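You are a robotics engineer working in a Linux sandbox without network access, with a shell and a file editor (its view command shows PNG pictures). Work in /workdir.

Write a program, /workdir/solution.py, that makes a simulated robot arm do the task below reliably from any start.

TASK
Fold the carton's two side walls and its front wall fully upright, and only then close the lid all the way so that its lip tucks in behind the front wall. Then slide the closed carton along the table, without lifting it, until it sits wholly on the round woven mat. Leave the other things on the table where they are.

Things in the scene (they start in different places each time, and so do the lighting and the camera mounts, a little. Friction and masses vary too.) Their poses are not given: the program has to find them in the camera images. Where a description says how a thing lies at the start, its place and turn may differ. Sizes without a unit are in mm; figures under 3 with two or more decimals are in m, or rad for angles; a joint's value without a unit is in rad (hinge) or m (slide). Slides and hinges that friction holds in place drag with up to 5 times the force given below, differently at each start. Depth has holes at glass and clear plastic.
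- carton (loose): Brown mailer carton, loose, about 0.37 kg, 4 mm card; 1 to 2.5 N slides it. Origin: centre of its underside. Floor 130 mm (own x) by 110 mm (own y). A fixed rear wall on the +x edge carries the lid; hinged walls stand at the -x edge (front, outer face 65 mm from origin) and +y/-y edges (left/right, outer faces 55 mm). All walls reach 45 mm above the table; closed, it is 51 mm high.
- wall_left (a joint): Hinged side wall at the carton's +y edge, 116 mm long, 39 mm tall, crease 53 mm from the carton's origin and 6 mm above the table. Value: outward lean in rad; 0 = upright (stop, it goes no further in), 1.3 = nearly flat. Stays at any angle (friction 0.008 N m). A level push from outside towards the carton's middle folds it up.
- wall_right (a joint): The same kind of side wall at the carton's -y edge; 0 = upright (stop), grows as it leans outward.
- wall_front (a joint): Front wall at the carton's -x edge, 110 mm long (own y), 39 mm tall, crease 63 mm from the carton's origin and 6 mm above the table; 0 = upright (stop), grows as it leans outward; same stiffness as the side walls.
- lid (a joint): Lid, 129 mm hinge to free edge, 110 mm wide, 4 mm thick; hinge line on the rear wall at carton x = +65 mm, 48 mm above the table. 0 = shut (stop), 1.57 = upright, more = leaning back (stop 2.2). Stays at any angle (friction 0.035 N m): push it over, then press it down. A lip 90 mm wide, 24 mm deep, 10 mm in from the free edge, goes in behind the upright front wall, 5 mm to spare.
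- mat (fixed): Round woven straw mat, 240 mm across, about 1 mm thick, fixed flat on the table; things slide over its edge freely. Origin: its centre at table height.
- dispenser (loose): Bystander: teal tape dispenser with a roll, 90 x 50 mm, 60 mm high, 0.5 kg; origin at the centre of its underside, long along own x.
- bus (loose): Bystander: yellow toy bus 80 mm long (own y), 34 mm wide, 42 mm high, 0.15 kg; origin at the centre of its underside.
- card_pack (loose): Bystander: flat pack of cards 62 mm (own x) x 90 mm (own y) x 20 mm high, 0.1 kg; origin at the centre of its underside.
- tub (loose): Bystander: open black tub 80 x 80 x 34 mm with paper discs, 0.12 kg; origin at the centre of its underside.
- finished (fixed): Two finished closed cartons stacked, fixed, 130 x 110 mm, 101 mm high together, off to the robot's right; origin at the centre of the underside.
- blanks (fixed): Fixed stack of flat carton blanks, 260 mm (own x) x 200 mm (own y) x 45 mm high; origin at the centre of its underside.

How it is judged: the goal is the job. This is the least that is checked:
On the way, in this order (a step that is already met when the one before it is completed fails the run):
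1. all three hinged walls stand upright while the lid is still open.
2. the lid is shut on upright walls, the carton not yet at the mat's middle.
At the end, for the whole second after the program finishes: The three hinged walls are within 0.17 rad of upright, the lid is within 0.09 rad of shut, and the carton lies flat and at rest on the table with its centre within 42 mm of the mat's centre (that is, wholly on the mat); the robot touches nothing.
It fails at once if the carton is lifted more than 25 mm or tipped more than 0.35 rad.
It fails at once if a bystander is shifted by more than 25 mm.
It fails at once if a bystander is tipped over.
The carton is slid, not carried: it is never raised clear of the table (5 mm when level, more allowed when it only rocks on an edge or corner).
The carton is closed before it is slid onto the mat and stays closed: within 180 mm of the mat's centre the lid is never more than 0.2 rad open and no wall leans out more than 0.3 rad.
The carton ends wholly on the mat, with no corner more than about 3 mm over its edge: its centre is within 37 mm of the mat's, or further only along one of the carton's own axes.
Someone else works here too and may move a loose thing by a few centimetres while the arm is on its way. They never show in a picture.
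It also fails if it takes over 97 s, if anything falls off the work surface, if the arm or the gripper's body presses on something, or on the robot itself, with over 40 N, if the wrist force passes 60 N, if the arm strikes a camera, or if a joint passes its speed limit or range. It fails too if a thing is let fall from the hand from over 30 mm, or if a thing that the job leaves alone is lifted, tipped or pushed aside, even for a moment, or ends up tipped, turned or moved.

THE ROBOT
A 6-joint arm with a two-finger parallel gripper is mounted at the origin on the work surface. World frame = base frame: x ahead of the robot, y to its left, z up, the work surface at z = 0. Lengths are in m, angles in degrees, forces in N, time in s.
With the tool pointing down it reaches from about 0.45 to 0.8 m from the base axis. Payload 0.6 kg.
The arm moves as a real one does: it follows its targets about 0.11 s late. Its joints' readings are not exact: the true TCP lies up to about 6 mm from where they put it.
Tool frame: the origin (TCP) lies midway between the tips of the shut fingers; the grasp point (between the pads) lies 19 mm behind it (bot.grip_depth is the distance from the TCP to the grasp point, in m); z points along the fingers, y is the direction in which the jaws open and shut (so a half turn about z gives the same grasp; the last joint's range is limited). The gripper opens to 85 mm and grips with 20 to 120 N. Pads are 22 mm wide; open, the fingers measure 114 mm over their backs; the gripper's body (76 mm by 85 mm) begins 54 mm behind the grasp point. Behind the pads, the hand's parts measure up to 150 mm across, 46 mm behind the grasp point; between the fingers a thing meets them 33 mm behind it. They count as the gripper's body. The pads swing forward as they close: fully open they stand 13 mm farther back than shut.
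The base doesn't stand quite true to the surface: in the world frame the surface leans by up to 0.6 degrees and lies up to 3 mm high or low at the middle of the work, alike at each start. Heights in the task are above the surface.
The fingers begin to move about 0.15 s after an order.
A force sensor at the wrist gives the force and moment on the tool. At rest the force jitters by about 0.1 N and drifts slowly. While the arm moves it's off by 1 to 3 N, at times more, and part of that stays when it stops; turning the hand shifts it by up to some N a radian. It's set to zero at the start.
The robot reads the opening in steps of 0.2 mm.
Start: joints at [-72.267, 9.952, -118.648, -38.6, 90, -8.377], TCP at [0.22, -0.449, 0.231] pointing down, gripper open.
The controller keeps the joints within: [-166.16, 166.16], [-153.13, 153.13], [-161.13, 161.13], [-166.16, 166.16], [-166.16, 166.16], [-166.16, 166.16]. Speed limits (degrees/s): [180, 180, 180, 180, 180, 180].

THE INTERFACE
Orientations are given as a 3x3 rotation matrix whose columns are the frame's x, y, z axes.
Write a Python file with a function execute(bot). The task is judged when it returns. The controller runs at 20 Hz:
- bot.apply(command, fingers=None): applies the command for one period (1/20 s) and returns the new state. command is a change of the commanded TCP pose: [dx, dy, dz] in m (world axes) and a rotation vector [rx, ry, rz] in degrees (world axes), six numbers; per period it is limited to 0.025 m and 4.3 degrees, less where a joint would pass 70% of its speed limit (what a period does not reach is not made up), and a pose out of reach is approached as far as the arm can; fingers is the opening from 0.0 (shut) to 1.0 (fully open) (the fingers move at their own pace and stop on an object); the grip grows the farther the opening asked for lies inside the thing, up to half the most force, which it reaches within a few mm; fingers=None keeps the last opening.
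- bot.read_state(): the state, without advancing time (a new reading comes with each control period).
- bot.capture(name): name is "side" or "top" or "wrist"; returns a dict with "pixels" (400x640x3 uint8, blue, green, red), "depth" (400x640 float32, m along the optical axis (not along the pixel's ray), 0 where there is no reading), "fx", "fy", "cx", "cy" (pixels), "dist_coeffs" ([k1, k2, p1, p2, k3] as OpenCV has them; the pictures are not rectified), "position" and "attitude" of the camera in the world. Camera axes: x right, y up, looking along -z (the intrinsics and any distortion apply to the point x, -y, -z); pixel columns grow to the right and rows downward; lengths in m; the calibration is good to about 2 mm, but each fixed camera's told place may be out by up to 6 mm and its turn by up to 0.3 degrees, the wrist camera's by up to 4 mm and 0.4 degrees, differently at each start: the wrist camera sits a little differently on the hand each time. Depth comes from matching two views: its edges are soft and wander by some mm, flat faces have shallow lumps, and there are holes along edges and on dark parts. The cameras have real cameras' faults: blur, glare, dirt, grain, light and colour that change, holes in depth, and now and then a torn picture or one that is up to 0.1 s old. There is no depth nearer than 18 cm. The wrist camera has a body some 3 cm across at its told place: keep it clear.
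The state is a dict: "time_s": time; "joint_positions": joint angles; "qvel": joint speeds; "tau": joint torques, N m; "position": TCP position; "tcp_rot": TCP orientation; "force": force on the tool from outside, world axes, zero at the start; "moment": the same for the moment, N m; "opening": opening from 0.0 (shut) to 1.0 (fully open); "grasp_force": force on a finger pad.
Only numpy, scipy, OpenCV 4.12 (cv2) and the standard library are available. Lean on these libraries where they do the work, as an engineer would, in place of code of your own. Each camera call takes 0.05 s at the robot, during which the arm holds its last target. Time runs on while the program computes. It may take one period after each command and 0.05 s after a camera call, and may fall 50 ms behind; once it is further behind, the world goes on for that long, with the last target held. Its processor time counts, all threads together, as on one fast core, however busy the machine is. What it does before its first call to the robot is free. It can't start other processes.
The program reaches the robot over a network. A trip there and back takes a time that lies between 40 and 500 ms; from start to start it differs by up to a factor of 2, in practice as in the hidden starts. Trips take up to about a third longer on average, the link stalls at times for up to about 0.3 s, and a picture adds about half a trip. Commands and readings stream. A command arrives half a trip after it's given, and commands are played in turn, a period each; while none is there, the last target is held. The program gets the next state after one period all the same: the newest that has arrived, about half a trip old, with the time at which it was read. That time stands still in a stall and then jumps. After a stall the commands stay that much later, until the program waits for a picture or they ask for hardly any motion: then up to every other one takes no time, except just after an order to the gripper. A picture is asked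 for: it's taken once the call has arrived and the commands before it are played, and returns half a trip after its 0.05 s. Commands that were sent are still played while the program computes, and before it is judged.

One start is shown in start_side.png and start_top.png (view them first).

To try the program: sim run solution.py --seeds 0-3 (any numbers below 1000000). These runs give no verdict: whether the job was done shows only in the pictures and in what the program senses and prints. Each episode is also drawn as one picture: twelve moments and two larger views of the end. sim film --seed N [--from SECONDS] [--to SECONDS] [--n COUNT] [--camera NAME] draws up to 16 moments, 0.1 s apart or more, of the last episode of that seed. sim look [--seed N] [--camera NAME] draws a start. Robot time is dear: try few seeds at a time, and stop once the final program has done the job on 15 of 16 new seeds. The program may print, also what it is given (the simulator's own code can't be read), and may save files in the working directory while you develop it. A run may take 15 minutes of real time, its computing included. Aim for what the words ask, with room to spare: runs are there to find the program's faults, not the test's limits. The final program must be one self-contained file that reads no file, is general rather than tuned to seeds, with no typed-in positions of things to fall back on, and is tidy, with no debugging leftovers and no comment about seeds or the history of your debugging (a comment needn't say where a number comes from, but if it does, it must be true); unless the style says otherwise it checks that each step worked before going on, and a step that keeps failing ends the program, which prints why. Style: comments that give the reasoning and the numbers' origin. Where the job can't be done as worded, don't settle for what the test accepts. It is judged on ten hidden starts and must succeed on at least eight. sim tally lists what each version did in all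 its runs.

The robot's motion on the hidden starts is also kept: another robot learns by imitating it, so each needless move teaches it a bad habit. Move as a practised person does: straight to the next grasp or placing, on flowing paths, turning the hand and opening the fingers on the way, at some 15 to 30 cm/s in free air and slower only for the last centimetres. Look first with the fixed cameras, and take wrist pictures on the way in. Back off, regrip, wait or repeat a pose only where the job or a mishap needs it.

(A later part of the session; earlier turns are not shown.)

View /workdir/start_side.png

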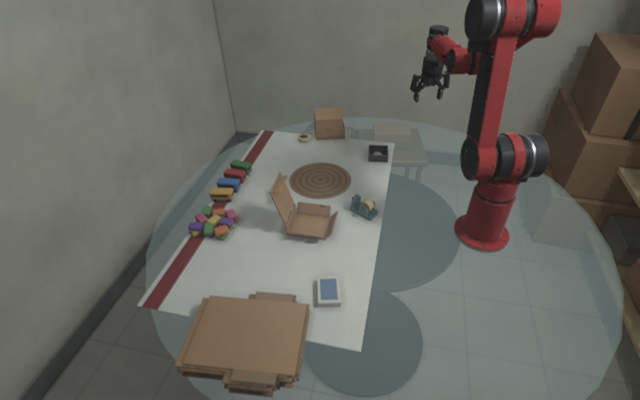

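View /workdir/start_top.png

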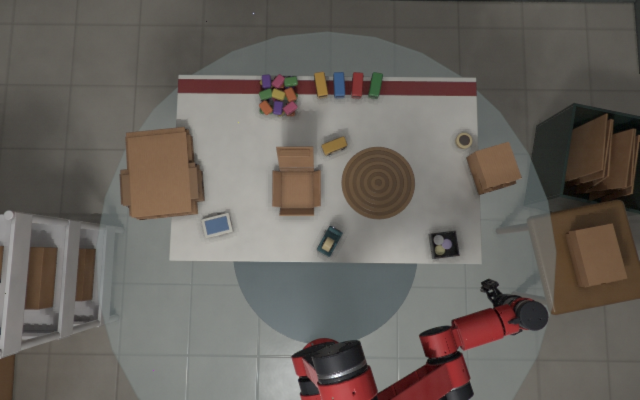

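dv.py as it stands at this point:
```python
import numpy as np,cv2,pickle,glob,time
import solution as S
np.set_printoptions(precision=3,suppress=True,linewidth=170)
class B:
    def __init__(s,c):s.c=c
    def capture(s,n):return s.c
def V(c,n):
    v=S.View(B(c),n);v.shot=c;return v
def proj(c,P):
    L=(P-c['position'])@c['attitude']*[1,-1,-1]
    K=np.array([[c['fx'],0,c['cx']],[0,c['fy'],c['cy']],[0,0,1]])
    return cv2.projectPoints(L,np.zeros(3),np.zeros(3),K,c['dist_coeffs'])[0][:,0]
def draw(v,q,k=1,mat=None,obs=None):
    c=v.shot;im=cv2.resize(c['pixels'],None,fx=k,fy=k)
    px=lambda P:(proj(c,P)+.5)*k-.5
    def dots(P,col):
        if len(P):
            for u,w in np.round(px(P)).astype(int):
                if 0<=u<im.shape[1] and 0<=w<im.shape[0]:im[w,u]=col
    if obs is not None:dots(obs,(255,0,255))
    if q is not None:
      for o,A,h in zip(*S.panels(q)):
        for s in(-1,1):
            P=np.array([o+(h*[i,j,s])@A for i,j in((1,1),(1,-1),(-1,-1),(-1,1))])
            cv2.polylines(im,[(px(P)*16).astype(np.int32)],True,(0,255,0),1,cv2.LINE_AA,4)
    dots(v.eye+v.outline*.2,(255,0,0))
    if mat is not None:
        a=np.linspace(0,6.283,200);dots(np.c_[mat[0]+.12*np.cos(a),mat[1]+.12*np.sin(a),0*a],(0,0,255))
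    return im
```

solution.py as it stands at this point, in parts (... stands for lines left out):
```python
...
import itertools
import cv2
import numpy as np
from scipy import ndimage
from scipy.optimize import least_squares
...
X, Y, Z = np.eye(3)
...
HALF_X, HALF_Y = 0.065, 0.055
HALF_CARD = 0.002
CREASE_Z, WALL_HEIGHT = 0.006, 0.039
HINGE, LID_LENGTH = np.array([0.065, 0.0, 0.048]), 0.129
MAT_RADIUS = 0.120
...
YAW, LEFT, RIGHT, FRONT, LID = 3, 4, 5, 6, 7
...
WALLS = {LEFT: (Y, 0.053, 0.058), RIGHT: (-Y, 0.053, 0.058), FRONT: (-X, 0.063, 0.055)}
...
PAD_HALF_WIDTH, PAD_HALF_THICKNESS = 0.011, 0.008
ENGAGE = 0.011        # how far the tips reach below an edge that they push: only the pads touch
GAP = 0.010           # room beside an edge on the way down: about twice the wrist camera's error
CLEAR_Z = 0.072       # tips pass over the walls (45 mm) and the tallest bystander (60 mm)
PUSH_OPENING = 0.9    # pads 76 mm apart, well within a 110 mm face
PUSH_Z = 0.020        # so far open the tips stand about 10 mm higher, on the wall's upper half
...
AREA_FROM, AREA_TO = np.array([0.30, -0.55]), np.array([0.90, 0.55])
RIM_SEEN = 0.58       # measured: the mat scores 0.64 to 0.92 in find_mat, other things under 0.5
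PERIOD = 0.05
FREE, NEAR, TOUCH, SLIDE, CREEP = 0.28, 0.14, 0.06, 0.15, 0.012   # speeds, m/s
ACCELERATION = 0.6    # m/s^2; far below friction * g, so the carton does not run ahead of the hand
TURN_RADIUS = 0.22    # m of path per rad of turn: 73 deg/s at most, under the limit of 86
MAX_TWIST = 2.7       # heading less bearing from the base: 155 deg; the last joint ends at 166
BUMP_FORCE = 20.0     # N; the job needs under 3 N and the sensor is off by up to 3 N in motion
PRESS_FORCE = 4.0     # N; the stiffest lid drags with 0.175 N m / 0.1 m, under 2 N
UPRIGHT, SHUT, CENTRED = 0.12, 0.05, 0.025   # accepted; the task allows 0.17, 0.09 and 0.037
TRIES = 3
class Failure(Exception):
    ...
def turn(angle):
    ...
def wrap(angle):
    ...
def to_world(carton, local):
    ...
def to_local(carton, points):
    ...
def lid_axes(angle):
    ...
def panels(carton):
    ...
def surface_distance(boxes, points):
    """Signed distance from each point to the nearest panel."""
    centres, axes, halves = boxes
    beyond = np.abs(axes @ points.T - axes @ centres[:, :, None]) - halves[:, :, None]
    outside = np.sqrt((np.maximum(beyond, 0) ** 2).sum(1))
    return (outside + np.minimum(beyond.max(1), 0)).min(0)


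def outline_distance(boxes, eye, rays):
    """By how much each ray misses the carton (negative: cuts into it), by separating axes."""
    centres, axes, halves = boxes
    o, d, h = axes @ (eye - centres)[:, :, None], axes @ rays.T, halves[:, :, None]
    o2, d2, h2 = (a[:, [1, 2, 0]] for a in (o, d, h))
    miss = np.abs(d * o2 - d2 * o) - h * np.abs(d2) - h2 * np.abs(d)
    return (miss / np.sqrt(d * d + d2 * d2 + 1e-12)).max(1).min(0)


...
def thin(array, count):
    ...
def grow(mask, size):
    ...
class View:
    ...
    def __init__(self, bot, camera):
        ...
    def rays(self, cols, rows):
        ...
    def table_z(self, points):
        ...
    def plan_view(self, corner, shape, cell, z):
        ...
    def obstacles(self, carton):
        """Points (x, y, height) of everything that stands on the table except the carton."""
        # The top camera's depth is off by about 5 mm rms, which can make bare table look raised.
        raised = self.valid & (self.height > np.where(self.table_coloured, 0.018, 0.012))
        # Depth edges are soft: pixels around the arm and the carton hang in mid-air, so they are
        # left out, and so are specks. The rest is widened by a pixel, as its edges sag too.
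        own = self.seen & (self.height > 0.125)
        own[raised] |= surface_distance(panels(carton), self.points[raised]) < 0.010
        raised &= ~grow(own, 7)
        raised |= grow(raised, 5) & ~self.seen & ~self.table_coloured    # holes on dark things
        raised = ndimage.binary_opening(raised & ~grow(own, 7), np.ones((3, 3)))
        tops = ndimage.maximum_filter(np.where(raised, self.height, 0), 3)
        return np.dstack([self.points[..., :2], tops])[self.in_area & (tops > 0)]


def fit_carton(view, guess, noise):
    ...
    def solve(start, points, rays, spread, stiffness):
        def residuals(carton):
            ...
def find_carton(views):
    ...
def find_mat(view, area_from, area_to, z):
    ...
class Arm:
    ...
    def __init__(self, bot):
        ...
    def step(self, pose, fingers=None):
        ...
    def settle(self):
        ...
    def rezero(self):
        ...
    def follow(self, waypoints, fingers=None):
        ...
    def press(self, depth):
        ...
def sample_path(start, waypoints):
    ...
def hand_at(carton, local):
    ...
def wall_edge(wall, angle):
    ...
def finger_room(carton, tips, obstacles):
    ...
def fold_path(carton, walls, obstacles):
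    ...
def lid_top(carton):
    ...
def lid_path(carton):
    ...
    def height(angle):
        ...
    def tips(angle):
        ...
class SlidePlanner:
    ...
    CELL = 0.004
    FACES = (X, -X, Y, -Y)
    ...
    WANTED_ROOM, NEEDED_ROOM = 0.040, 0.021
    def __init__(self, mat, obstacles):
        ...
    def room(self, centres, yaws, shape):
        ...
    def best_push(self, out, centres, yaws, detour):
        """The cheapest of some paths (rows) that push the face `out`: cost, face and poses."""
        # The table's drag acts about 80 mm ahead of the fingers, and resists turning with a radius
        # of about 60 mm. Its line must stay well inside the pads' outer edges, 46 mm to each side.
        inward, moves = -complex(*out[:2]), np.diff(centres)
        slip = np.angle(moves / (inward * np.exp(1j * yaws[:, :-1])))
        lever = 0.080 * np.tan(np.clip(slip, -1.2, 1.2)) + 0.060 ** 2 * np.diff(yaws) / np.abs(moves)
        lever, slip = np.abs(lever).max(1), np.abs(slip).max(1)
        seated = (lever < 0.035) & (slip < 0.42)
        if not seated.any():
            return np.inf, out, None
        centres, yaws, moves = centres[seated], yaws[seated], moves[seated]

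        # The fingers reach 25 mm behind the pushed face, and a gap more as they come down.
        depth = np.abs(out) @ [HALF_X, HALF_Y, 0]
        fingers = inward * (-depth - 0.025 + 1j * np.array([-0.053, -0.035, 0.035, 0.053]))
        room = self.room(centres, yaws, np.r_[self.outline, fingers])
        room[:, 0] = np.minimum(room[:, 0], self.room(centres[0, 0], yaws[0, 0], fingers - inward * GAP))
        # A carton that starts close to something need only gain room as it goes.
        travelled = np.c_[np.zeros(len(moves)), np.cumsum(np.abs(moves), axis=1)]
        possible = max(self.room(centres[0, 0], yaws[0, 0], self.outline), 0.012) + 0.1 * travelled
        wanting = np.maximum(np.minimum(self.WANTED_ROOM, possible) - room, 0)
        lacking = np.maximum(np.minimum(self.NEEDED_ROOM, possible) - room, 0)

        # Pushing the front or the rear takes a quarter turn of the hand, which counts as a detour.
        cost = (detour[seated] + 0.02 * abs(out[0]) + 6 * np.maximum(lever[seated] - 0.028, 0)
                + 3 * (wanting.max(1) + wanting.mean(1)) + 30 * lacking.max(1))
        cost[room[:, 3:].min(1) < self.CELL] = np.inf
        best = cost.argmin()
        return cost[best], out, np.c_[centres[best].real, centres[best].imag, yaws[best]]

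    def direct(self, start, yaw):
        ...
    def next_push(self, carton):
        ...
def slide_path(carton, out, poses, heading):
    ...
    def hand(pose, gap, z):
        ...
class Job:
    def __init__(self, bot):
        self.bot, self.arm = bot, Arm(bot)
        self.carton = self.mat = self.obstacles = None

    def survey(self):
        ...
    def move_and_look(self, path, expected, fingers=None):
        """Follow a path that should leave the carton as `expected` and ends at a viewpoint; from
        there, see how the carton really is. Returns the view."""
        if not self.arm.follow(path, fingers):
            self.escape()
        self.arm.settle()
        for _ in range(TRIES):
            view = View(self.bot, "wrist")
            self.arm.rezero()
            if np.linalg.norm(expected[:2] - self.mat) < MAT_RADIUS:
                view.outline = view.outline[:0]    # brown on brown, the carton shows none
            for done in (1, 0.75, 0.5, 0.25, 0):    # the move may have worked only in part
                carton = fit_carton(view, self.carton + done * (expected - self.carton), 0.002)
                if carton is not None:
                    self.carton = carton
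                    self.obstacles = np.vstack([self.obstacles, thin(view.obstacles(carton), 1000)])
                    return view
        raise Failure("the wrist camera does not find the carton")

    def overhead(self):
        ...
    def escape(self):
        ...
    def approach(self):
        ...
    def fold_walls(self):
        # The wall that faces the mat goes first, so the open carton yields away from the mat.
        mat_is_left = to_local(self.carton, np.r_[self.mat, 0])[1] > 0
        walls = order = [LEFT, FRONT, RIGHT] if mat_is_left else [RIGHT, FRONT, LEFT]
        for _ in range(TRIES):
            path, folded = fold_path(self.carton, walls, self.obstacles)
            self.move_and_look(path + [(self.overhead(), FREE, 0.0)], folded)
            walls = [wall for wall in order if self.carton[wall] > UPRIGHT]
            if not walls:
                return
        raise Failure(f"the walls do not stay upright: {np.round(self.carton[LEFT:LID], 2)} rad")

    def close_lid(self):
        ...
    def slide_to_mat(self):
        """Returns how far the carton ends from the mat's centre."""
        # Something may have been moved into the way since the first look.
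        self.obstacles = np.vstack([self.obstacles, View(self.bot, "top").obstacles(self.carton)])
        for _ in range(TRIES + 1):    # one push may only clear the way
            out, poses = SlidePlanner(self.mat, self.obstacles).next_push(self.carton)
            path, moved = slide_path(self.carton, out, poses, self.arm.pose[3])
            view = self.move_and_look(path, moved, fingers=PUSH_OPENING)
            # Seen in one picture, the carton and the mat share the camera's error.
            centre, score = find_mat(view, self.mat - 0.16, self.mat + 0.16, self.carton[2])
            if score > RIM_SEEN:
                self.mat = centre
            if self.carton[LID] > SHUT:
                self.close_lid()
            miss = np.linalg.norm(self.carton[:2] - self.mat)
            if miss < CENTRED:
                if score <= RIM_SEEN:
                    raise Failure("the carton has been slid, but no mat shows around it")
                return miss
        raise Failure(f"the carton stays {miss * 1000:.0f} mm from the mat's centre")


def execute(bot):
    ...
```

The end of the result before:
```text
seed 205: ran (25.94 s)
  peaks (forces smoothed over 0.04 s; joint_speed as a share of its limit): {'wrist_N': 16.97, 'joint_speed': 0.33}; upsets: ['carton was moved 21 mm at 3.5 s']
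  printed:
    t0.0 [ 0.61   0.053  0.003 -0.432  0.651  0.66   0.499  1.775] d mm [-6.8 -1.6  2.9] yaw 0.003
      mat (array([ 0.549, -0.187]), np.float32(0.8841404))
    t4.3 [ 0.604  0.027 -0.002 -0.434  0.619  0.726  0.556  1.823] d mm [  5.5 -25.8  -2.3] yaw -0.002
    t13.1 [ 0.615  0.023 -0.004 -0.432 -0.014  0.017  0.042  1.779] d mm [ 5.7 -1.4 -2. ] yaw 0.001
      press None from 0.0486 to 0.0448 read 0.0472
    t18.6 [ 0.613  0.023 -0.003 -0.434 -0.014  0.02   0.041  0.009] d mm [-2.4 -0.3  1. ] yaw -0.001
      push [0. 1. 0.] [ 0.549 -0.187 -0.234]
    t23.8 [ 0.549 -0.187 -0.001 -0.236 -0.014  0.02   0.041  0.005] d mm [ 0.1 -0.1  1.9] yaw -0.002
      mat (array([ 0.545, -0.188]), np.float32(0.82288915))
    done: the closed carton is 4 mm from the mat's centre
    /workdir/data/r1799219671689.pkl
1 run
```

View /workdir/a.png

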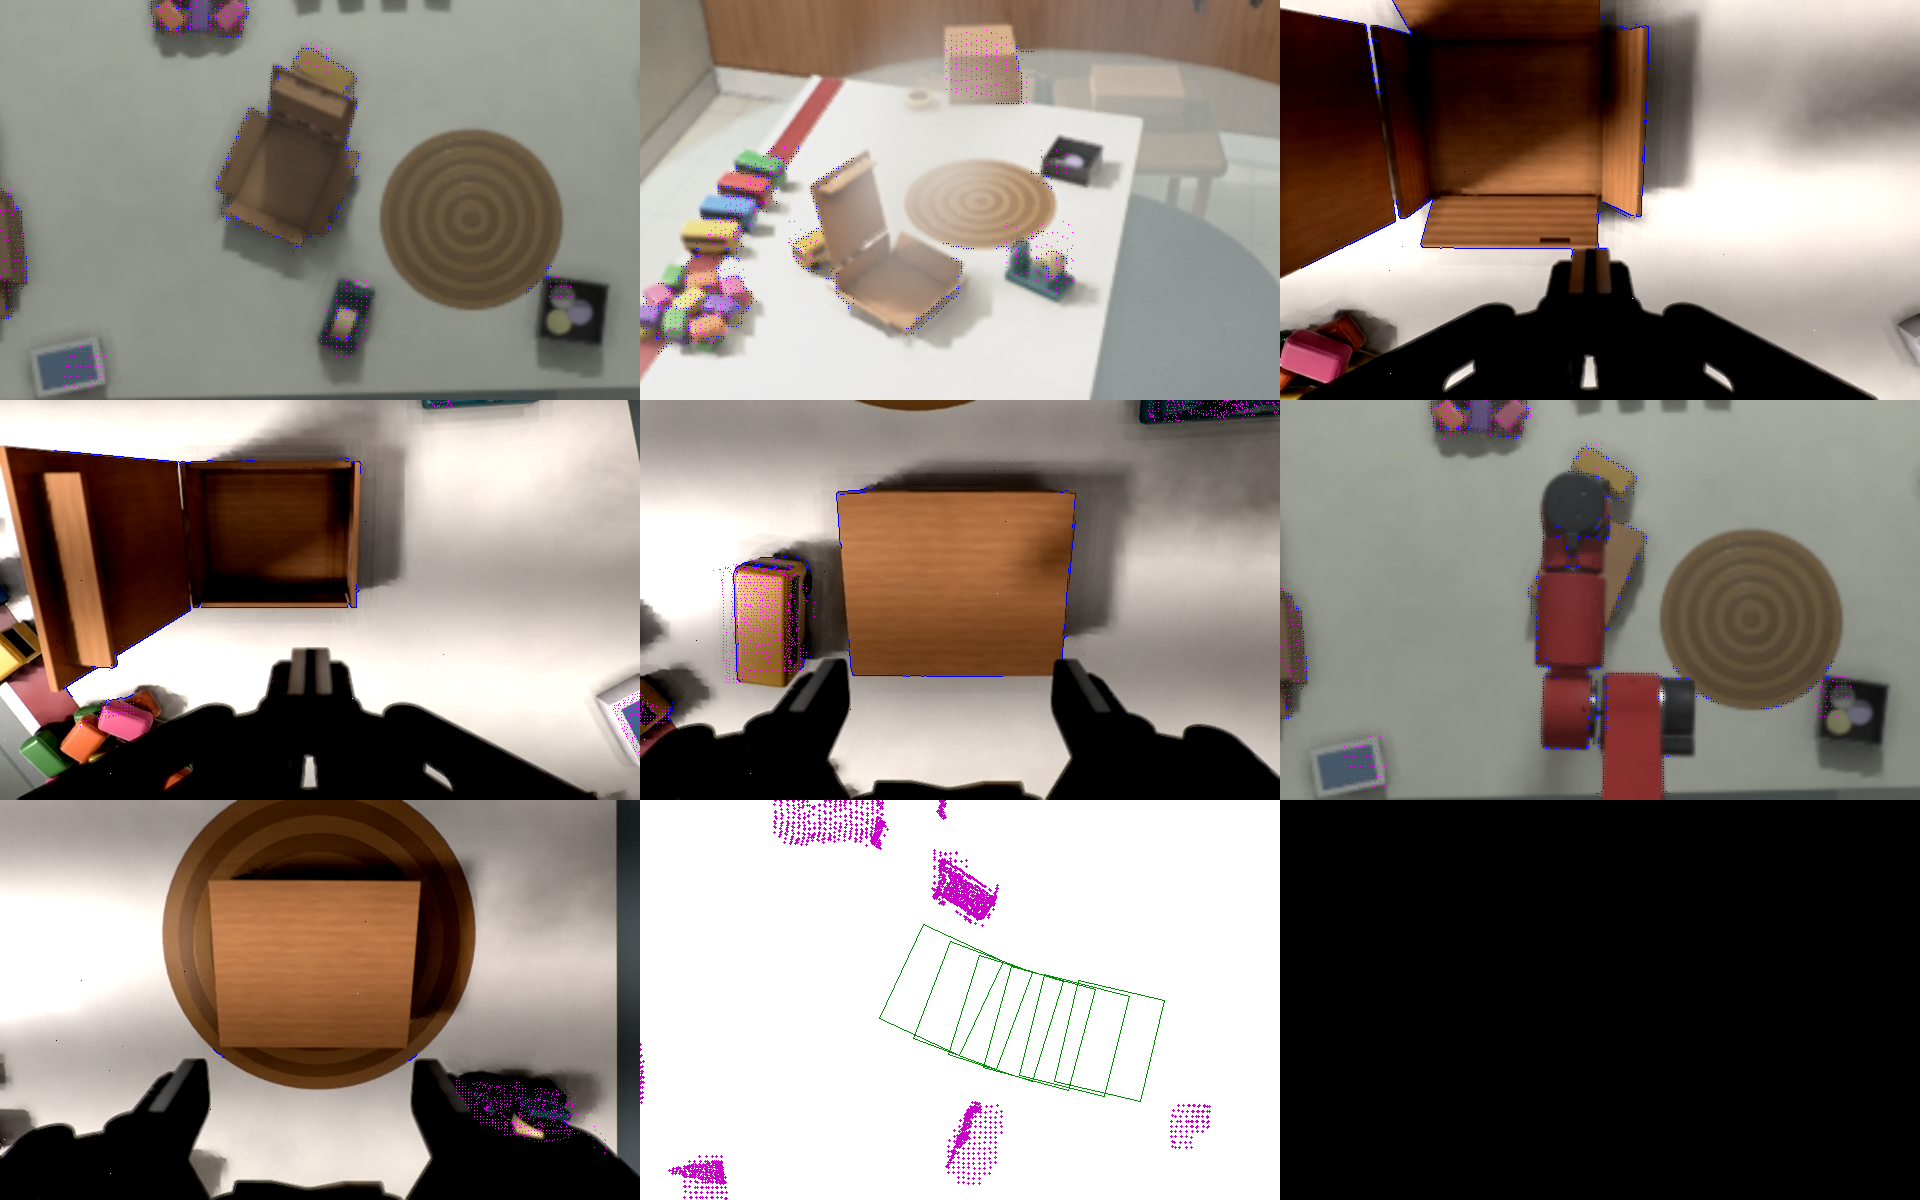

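```bash
cd /workdir; cat > light.py <<'E'

import pickle as _p, time as _t
_ex=execute;_L={'shots':[],'plans':[]}
class _B:
    def __init__(s,b): s.b=b; s.apply=b.apply; s.read_state=b.read_state
    def capture(s,n):
        r=s.b.capture(n); _L['shots'].append((n,r,0)); return r
_ob=View.obstacles
def _o(s,c):
    r=_ob(s,c);_L['plans'].append((len(_L['shots'])-1,c.copy(),r));return r
View.obstacles=_o
def execute(bot):
    _ex(_B(bot)); n='/workdir/data/L%d.pkl'%(_t.time()*1000); print(n); _p.dump(_L,open(n,'wb'))
E
cat solution.py light.py > dbgl.py; sim run dbgl.py --seeds 205 | grep -v drawn; cat > t7.py <<'E'
from dv import *
from scipy.spatial import cKDTree
for f in sorted(glob.glob('data/r*.pkl')):
    L=pickle.load(open(f,'rb'));c,m,_,_=L['plans'][0];O=[]
    for j,(n,sh,_) in enumerate(L['shots']):
        q=[x[2] for x in L['fits'] if x[0]<=j][-1]
        if n!='side':O.append((n,V(sh,n).obstacles(q)))
        if n=='top' and j>0:break
    r=[]
    for k,(n,o) in enumerate(O):
        rest=np.vstack([x for i,(_,x) in enumerate(O) if i!=k and (i==0 or k==0)])
        t=np.clip((o[:,:2]-c[:2])@(m-c[:2])/np.sum((m-c[:2])**2),0,1);d=np.linalg.norm(o[:,:2]-c[:2]-t[:,None]*(m-c[:2]),axis=1)
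        lone=(cKDTree(rest[:,:2]).query(o[:,:2])[0]>.025)&(d<.125) if len(o) else np.zeros(0,bool)
        if lone.any():r.append((n,k,int(lone.sum()),S.to_local(c,o[lone]).mean(0)))
    print(f[-10:-4],r)
E
OMP_NUM_THREADS=1 python3 t7.py
```

```text
seed 205: ran (25.51 s)
  peaks (forces smoothed over 0.04 s; joint_speed as a share of its limit): {'wrist_N': 16.97, 'joint_speed': 0.33}; upsets: ['carton was moved 21 mm at 3.5 s']
  printed:
    done: the closed carton is 4 mm from the mat's centre
    /workdir/data/L1799219711140.pkl
1 run
941289 [('wrist', 3, 6, array([-0.124, -0.013,  0.018]))]
941316 []
084203 []
084313 [('top', 0, 7, array([-0.084, -0.16 ,  0.025]))]
084760 []
084922 []
102103 []
102611 []
372335 []
372773 []
373537 []
373680 [('wrist', 1, 8, array([-0.096,  0.074,  0.036]))]
387085 []
387868 [('wrist', 2, 11, array([-0.077, -0.096,  0.032])), ('wrist', 3, 23, array([-0.077, -0.093,  0.033]))]
387915 []
389261 []
672649 []
704165 []
705741 []
952121 []
971251 [('wrist', 2, 1, array([0.222, 0.159, 0.045]))]
004549 []
226309 []
250240 []
274963 [('wrist', 2, 10, array([-0.076, -0.094,  0.031])), ('wrist', 3, 27, array([-0.077, -0.094,  0.032]))]
301489 []
416899 [('top', 0, 2, array([ 0.004, -0.121,  0.022])), ('wrist', 2, 5, array([-0.077, -0.093,  0.03 ])), ('wrist', 3, 19, array([-0.077, -0.094,  0.031]))]
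442457 []
671689 [('top', 0, 1, array([-0.106, -0.133,  0.032])), ('wrist', 3, 302, array([ 0.11 , -0.002,  0.04 ]))]
```

```bash
cd /workdir; ls -t pics/film_*_205.png; cp $(ls -tr pics/film_*_205.png | head -1) c.png; cat > t8.py <<'E'
from dv import *
L=pickle.load(open(sorted(glob.glob('data/L*.pkl'))[-1],'rb'));m=np.array([.549,-.187])
O=[o for _,_,o in L['plans'][:5]];c=L['plans'][4][1];rng=np.random.default_rng(0)
for n,(j,q,o) in enumerate(L['plans'][:5]):
    l=S.to_local(c,o);d=np.linalg.norm(np.maximum(abs(l[:,:2])-[.065,.055],0),axis=1);print(L['shots'][j][0],len(o),d.min().round(3) if len(o) else '',l[d.argmin()] if len(o) else '')
o=np.vstack(O);P=S.SlidePlanner(m,o)
for k in range(8):
    cc=c+np.r_[rng.normal(0,.003,2),0,rng.normal(0,.02),0,0,0,0];print(round(P.direct(complex(*cc[:2]),cc[3])[0],3),end=' ')
print()
for p in ((0,0),(.03,0),(-.04,-.03),(0,-.04),(.05,-.05),(0,-.08),(0,-.12),(.04,-.09),(-.04,-.1)):
    e=S.to_world(c,np.array([[p[0]+i,p[1]+j,.06] for i in(-.012,0,.012) for j in(-.012,0,.012)]))
    try:out,Q=S.SlidePlanner(m,np.vstack([o,e])).next_push(c);print(p,out,Q[-1])
    except S.Failure as f:print(p,f)
E
python3 t8.py
```

View /workdir/c.png

```text
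pics/film_72_205.png
pics/film_71_205.png
pics/film_62_205.png
side 2214 0.048 [0.113 0.055 0.042]
wrist 0  
wrist 253 0.068 [-0.119 -0.097  0.02 ]
wrist 1441 0.027 [0.092 0.002 0.037]
top 2178 0.054 [0.118 0.064 0.04 ]
0.017 0.019 0.02 0.022 0.026 0.025 0.019 0.017 
(0, 0) [0. 1. 0.] [ 0.549 -0.187 -0.434]
(0.03, 0) [0. 1. 0.] [ 0.549 -0.187 -0.434]
(-0.04, -0.03) [0. 1. 0.] [ 0.549 -0.187  0.066]
(0, -0.04) [0. 1. 0.] [ 0.549 -0.187 -0.334]
(0.05, -0.05) [0. 1. 0.] [ 0.549 -0.187 -0.534]
(0, -0.08) [0. 1. 0.] [ 0.549 -0.187 -0.034]
(0, -0.12) [0. 1. 0.] [ 0.549 -0.187 -0.234]
(0.04, -0.09) [0. 1. 0.] [ 0.549 -0.187 -0.434]
(-0.04, -0.1) [0. 1. 0.] [ 0.549 -0.187 -0.134]
```

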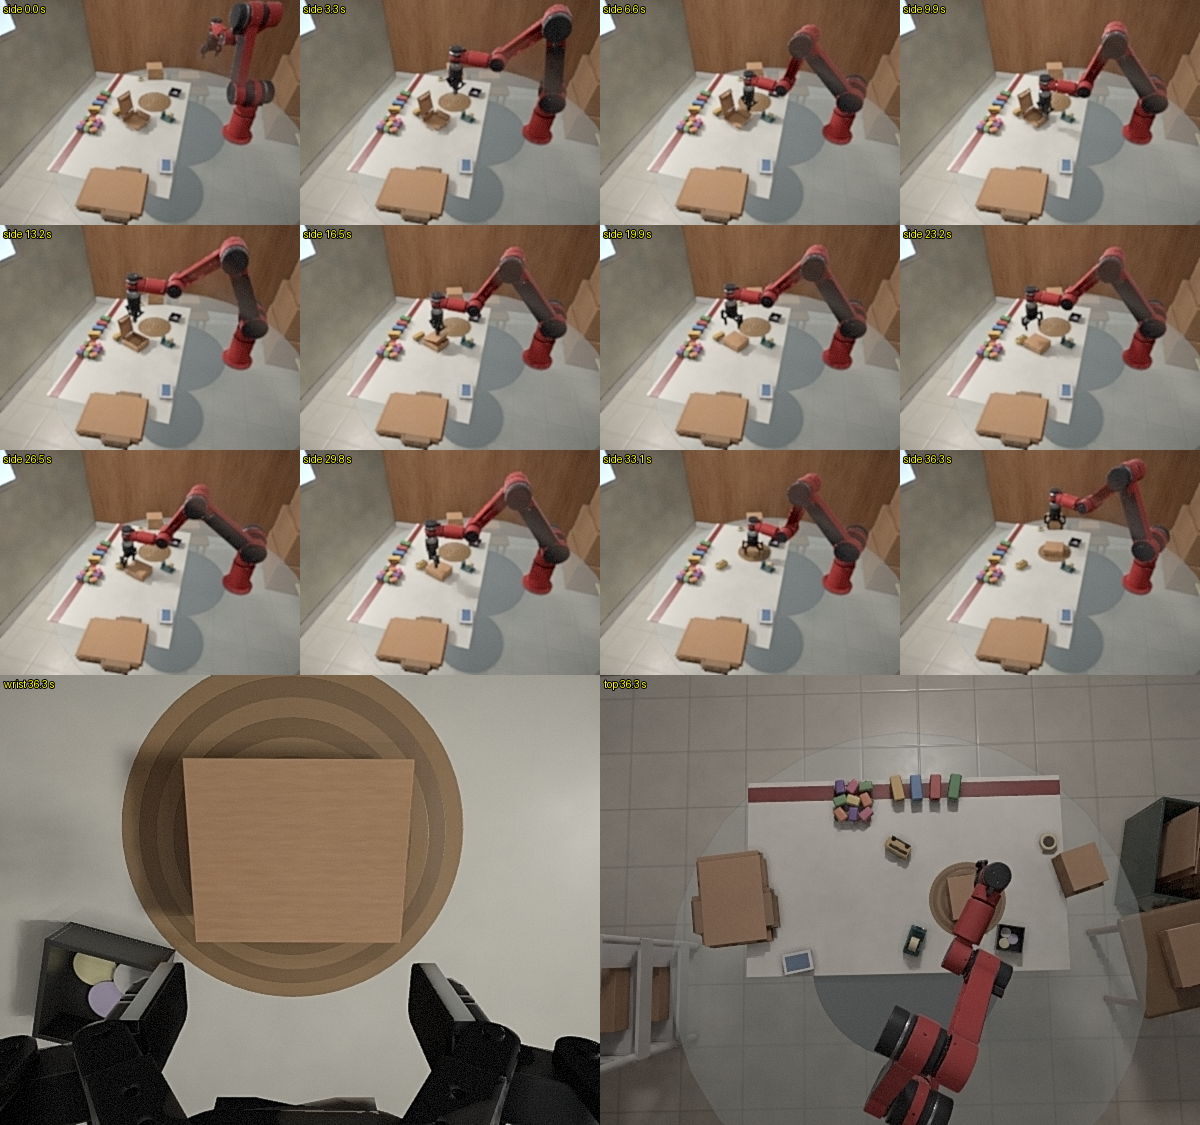

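```bash
cd /workdir; python3 - <<'E'
s=open('solution.py').read()
def rep(a,b):
    global s
    assert s.count(a)==1,a
    s=s.replace(a,b)
def between(a,b,new):
    global s
    i=s.index(a);j=s.index(b,i);s=s[:i]+new+s[j:]
rep('''        own[raised] |= surface_distance(panels(carton), self.points[raised]) < 0.010
''','''        points = self.points[raised]
        own[raised] |= over_floor(carton, points) | (surface_distance(panels(carton), points) < 0.010)
''')
rep('''def outline_distance(''','''def over_floor(carton, points):
    """Which points lie over the carton's floor or within 8 mm of it, where nothing else can be."""
    return (np.abs(to_local(carton, points)[:, :2]) < [HALF_X + 0.008, HALF_Y + 0.008]).all(1)


def outline_distance(''')
rep('''        room[:, 0] = np.minimum(room[:, 0], self.room(centres[0, 0], yaws[0, 0], fingers - inward * GAP))
''','''        landing = self.room(centres[0, 0], yaws[0, 0], np.r_[fingers, fingers - inward * GAP])
        room[:, 0] = np.minimum(room[:, 0], landing)
''')
rep("        cost[room[:, 3:].min(1) < self.CELL] = np.inf\n",
    "        cost[(room[:, 3:].min(1) < self.CELL) | (landing < 2 * self.CELL)] = np.inf    # would touch\n")
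rep("        self.carton = self.mat = self.obstacles = None\n","""        self.carton = self.mat = None
        self.obstacles = self.nearby = None    # other things: all known, and in the last wrist view
""")
rep('''                    self.obstacles = np.vstack([self.obstacles, thin(view.obstacles(carton), 1000)])
''','''                    self.nearby = thin(view.obstacles(carton), 1500)
''')
rep("fold_path(self.carton, walls, self.obstacles)","fold_path(self.carton, walls, np.vstack([self.obstacles, self.nearby]))")
rep('''            out, poses = SlidePlanner(''','''            # Wrist views count only from here on: in those of the open carton, a flap that is
            # fitted a little off would pass for another thing.
            known = np.vstack([self.obstacles, self.nearby])
            self.obstacles = known[~over_floor(self.carton, known)]
            out, poses = SlidePlanner(''')
open('solution.py','w').write(s)
E
cat > t9.py <<'E'
from dv import *
import v2
L=pickle.load(open(sorted(glob.glob('data/L*.pkl'))[-1],'rb'));m=np.array([.549,-.187])
sh=[L['shots'][k] for k in(0,2,3,4,5)];Q=[q for _,q,_ in L['plans'][:5]];c=Q[4]
for M in(v2,S):
  Vs=[M.View(B(x[1]),x[0]) for x in sh];print(M.__name__)
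  for name,k,j,d in(('none',0,0,0),('lid1+',1,7,.25),('lid1-',1,7,-.25),('left1',1,4,-.6),('right1',1,5,.6),('lid2',2,7,.3),('top0 lid',0,7,.3),('top0 y',0,1,.025),('top0 x',0,0,-.03),('top2 z',4,2,-.02),('top2 x',4,0,-.025)):
    O=[]
    for i,v in enumerate(Vs):
        q=Q[i].copy()
        if i==k:q[j]+=d
        if M is v2 or i not in(1,2):O.append(v.obstacles(q))
    o=np.vstack(O)
    if M is S:o=o[~S.over_floor(c,o)]
    try:out,P=M.SlidePlanner(m,o).next_push(c);print('  ',name,out,P[-1])
    except M.Failure as f:print('  ',name,f)
E
export OMP_NUM_THREADS=1; python3 t9.py; python3 mc.py 1 | tail -1
```

```text
v2
   none [0. 1. 0.] [ 0.549 -0.187 -0.234]
   lid1+ [0. 1. 0.] [ 0.549 -0.187 -0.434]
   lid1- [0. 1. 0.] [ 0.549 -0.187 -0.234]
   left1 [0. 1. 0.] [ 0.549 -0.187 -0.434]
   right1 [0. 1. 0.] [ 0.549 -0.187 -0.234]
   lid2 [0. 1. 0.] [ 0.549 -0.187 -0.234]
   top0 lid [0. 1. 0.] [ 0.549 -0.187 -0.234]
   top0 y [0. 1. 0.] [ 0.549 -0.187 -0.234]
   top0 x [0. 1. 0.] [ 0.549 -0.187 -0.234]
   top2 z [0. 1. 0.] [ 0.549 -0.187 -0.234]
   top2 x [0. 1. 0.] [ 0.549 -0.187 -0.234]
solution
   none [0. 1. 0.] [ 0.549 -0.187 -0.234]
   lid1+ [0. 1. 0.] [ 0.549 -0.187 -0.234]
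   lid1- [0. 1. 0.] [ 0.549 -0.187 -0.234]
   left1 [0. 1. 0.] [ 0.549 -0.187 -0.234]
   right1 [0. 1. 0.] [ 0.549 -0.187 -0.234]
   lid2 [0. 1. 0.] [ 0.549 -0.187 -0.234]
   top0 lid [0. 1. 0.] [ 0.549 -0.187 -0.234]
   top0 y [0. 1. 0.] [ 0.549 -0.187 -0.234]
   top0 x [0. 1. 0.] [ 0.549 -0.187 -0.234]
   top2 z [0. 1. 0.] [ 0.549 -0.187 -0.234]
   top2 x [0. 1. 0.] [ 0.549 -0.187 -0.234]
[  0 194  56] [0.02  0.021 0.026 0.034 0.04 ] 0.16787525399999925
```

```bash
cd /workdir; cat > tear.py <<'E'
from dv import *
R=[]
for f in sorted(glob.glob('data/[rL]*.pkl')):
    L=pickle.load(open(f,'rb'))
    for j,(n,c,_) in enumerate(L['shots']+[(k,v,0) for k,v in L.get('end',{}).items()]):
        g=c['pixels'].astype(np.float32).mean(2);d=np.abs(np.diff(g,axis=0)).mean(1)
        s=d[2:-2]-np.maximum(d[:-4],d[4:]);s=s/np.median(d);i=s.argmax()+2
        z=c['depth'];dz=((np.abs(np.diff(z,axis=0))>.02)&(z[1:]>0)&(z[:-1]>0)).sum(1)
        R.append((s.max(),f[-10:-4],j,n,i,dz[i],dz.max(),c))
R.sort(key=lambda r:-r[0]);print(len(R))
for r in R[:12]:print(r[:7])
for n in('top','side'):print([(round(r[0],1),)+r[1:7] for r in R if r[3]==n][:4])
T=R[:3]+[r for r in R if r[3]=='top'][:2]+[r for r in R if r[3]=='side'][:1]
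cm=lambda c:cv2.applyColorMap(cv2.normalize(np.clip(c['depth'],np.percentile(c['depth'][c['depth']>0],2),np.percentile(c['depth'],75)),None,0,255,cv2.NORM_MINMAX).astype(np.uint8),cv2.COLORMAP_TURBO)
cv2.imwrite('a.png',np.vstack([np.hstack([f(r[7]) for r in T[i:i+3]]) for i in(0,3) for f in(lambda c:c['pixels'],cm)]))
E
python3 tear.py
```

View /workdir/a.png

```text
251
(np.float32(12.263843), '941316', 5, 'top', np.int64(78), np.int64(30), np.int64(66))
(np.float32(12.1162615), '102103', 2, 'wrist', np.int64(84), np.int64(1), np.int64(8))
(np.float32(11.512677), '971251', 2, 'wrist', np.int64(77), np.int64(1), np.int64(4))
(np.float32(11.47224), '250240', 2, 'wrist', np.int64(77), np.int64(1), np.int64(4))
(np.float32(10.923017), '941316', 0, 'top', np.int64(78), np.int64(26), np.int64(62))
(np.float32(10.616494), '941316', 6, 'wrist', np.int64(87), np.int64(0), np.int64(1))
(np.float32(8.196817), '102103', 3, 'wrist', np.int64(229), np.int64(1), np.int64(15))
(np.float32(7.879919), '102103', 4, 'wrist', np.int64(273), np.int64(4), np.int64(6))
(np.float32(7.5909247), '250240', 4, 'wrist', np.int64(272), np.int64(1), np.int64(1))
(np.float32(7.40909), '416899', 4, 'wrist', np.int64(273), np.int64(0), np.int64(5))
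(np.float32(7.295397), '705741', 2, 'wrist', np.int64(280), np.int64(1), np.int64(4))
(np.float32(7.2455845), '971251', 3, 'wrist', np.int64(225), np.int64(0), np.int64(13))
[(np.float32(12.3), '941316', 5, 'top', np.int64(78), np.int64(30), np.int64(66)), (np.float32(10.9), '941316', 0, 'top', np.int64(78), np.int64(26), np.int64(62)), (np.float32(6.3), '372335', 5, 'top', np.int64(260), np.int64(2), np.int64(65)), (np.float32(5.8), '084203', 5, 'top', np.int64(91), np.int64(29), np.int64(68))]
[(np.float32(1.3), '372773', 1, 'side', np.int64(15), np.int64(51), np.int64(72)), (np.float32(1.2), '250240', 9, 'side', np.int64(151), np.int64(16), np.int64(73)), (np.float32(1.1), '971251', 8, 'side', np.int64(149), np.int64(11), np.int64(67)), (np.float32(1.1), '389261', 1, 'side', np.int64(14), np.int64(55), np.int64(73))]
```

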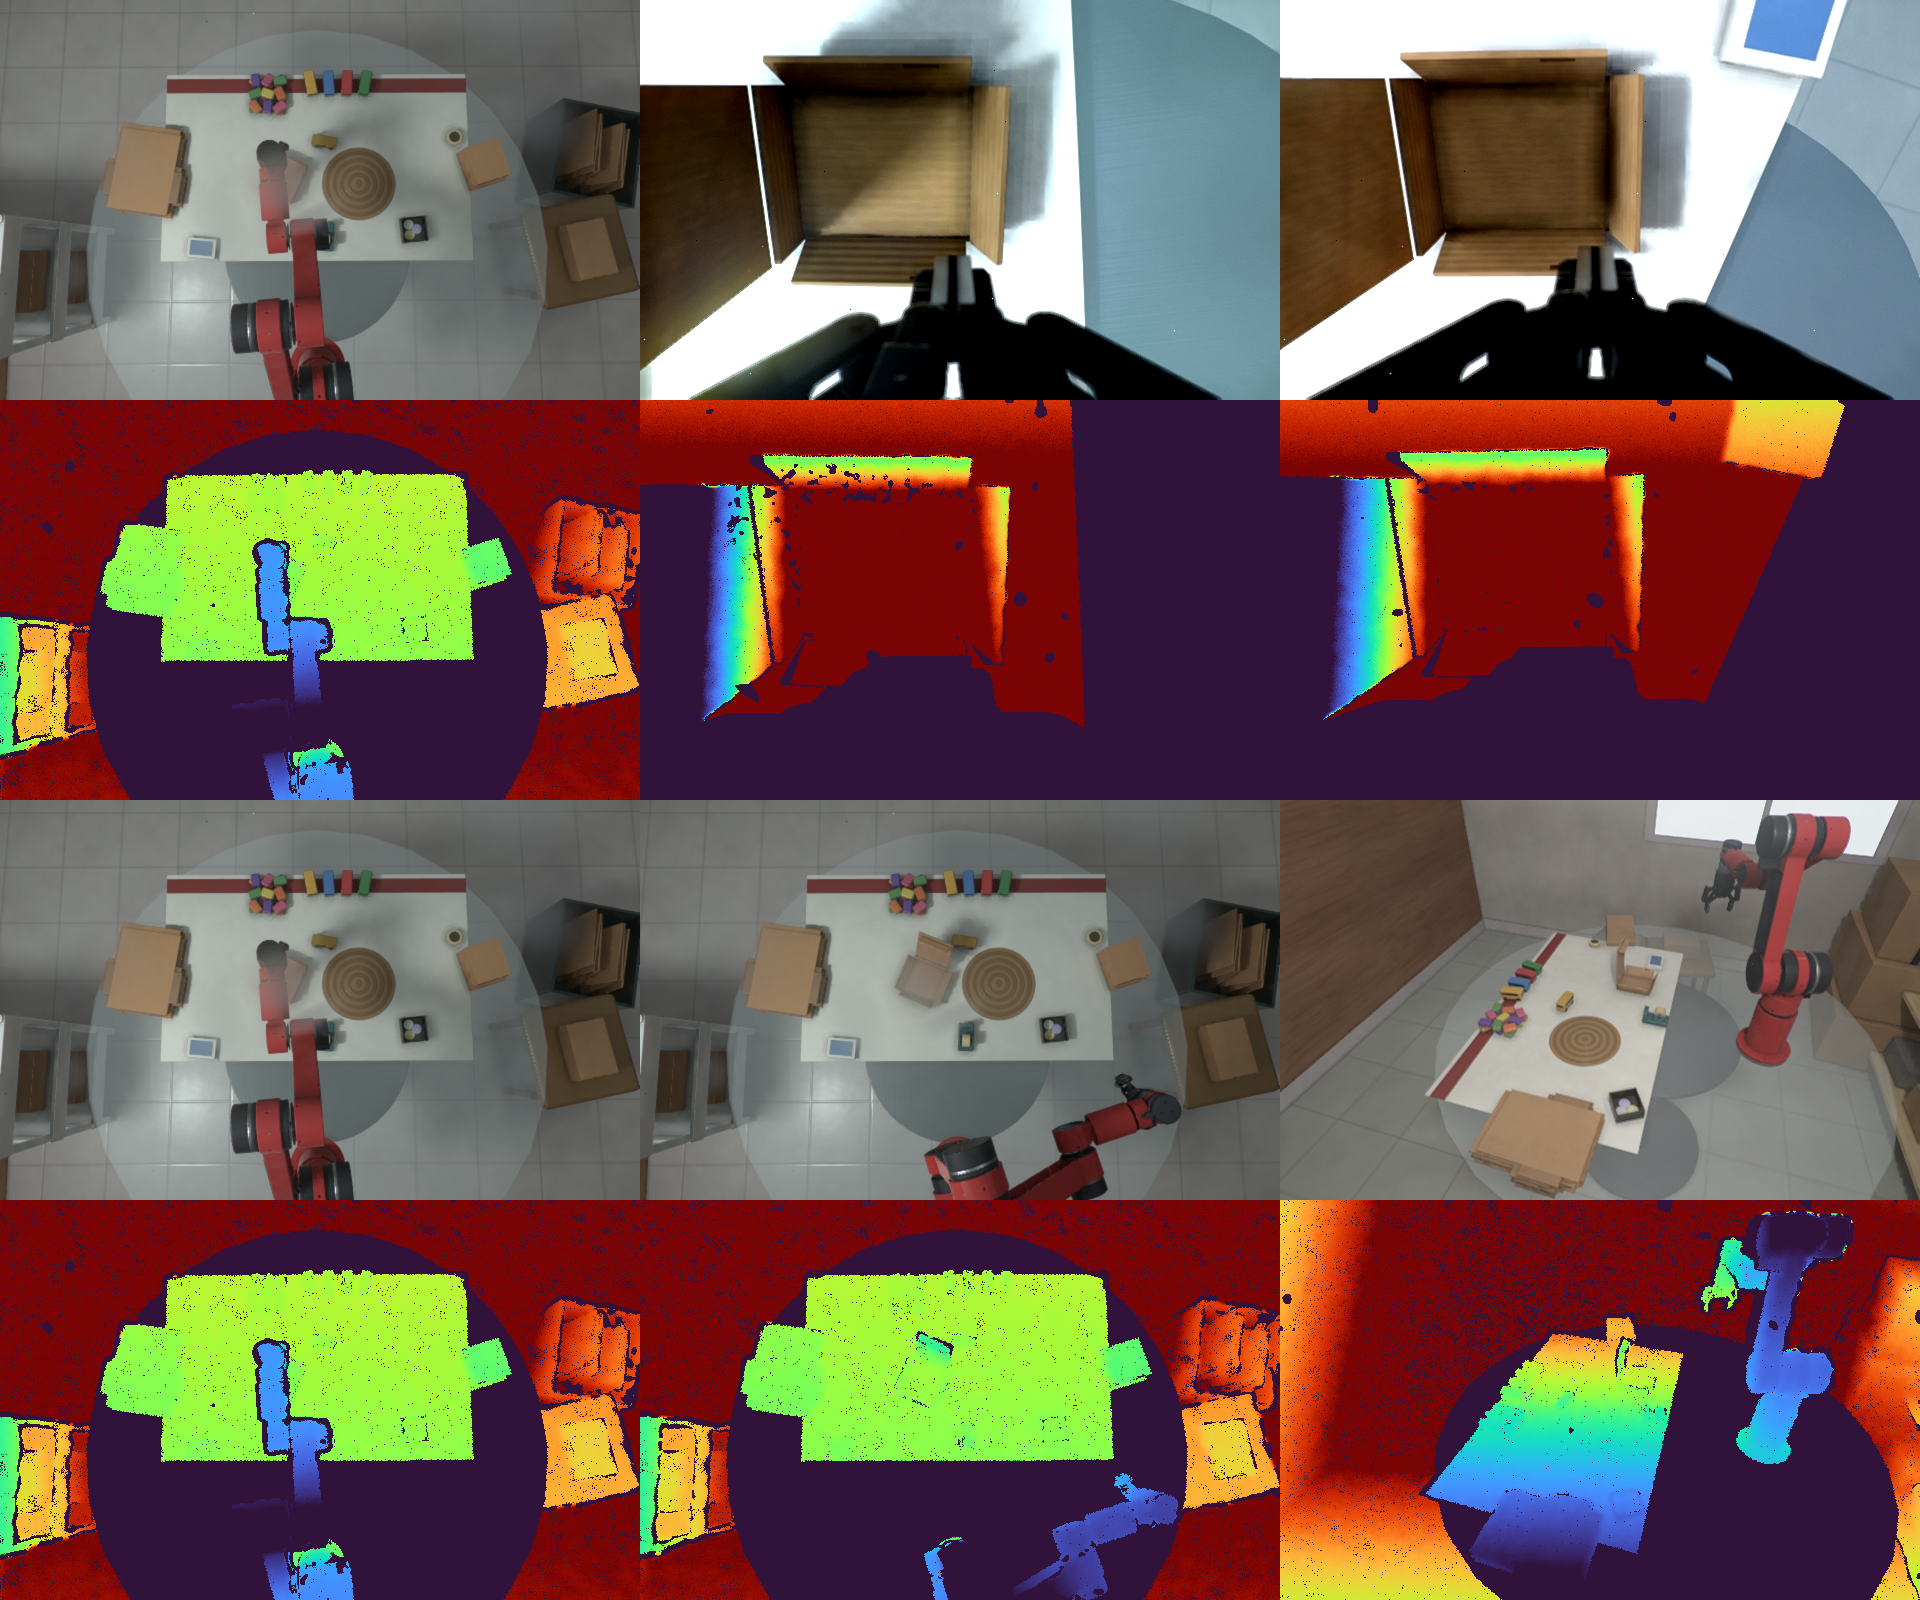

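```bash
cd /workdir; cat > multi.py <<'E'

import pickle as _p
def execute(bot):
    j=Job(bot);j.survey();o0=j.obstacles.copy();j.approach();j.fold_walls();g=j.carton.copy();j.close_lid()
    sh=[(n,bot.capture(n)) for k in range(45) for n in('top','wrist')]
    _p.dump((j.carton,g,j.mat,o0,j.obstacles,sh),open('/workdir/data/multi.pkl','wb'))
E
cat v2.py multi.py > dbgm.py; sim run dbgm.py --seeds 205 | grep -v drawn; cat > t10.py <<'E'
from dv import *
import v2
c,g,m,o0,o,sh=pickle.load(open('data/multi.pkl','rb'));g[7]=0;ims=[]
for k,(n,s) in enumerate(sh):
    v=v2.View(B(s),n);v.shot=s;q=c
    if n=='wrist':q=v2.fit_carton(v,g.copy(),.002)
    if q is None:print(k,'nofit');ims.append(draw(v,None));continue
    e=v.obstacles(q);l=S.to_local(q,e);d=np.linalg.norm(np.maximum(abs(l[:,:2])-[.065,.055],0),axis=1)
    try:out,P=v2.SlidePlanner(m,np.vstack([o0 if n=='wrist' else o,e])).next_push(q)
    except v2.Failure:out=None
    if d.min()<.018 or out is None or out[1]!=1 or np.linalg.norm((q-c)[:2])>.002:
        print(k,n,(q-c)[:4],d.min(),l[d.argmin()],out);ims.append(draw(v,q,1,None,e) if n=='wrist' else draw(v,None,2.5,None,e)[250:650,480:1120])
if ims:cv2.imwrite('a.png',np.hstack(ims[:3]))
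E
OMP_NUM_THREADS=1 python3 t10.py
```

```text
seed 205: stopped at 39.30 s: the program stopped with an error, or used up its computing time (39.3 s)
  peaks (forces smoothed over 0.04 s; joint_speed as a share of its limit): {'wrist_N': 16.97, 'joint_speed': 0.33}; upsets: ['carton was moved 21 mm at 3.5 s']
  printed:
    Traceback (most recent call last):
      File "/workdir/dbgm.py", line 750, in execute
        _p.dump((j.carton,g,j.mat,o0,j.obstacles,sh),open('/workdir/data/multi.pkl','wb'))
        ~~~~~~~^^^^^^^^^^^^^^^^^^^^^^^^^^^^^^^^^^^^^^^^^^^^^^^^^^^^^^^^^^^^^^^^^^^^^^^^^^^
    OSError: [Errno 27] File too large
1 run
Traceback (most recent call last):
  File "/workdir/t10.py", line 3, in <module>
    c,g,m,o0,o,sh=pickle.load(open('data/multi.pkl','rb'));g[7]=0;ims=[]
                  ~~~~~~~~~~~^^^^^^^^^^^^^^^^^^^^^^^^^^^^^
_pickle.UnpicklingError: pickle data was truncated
```

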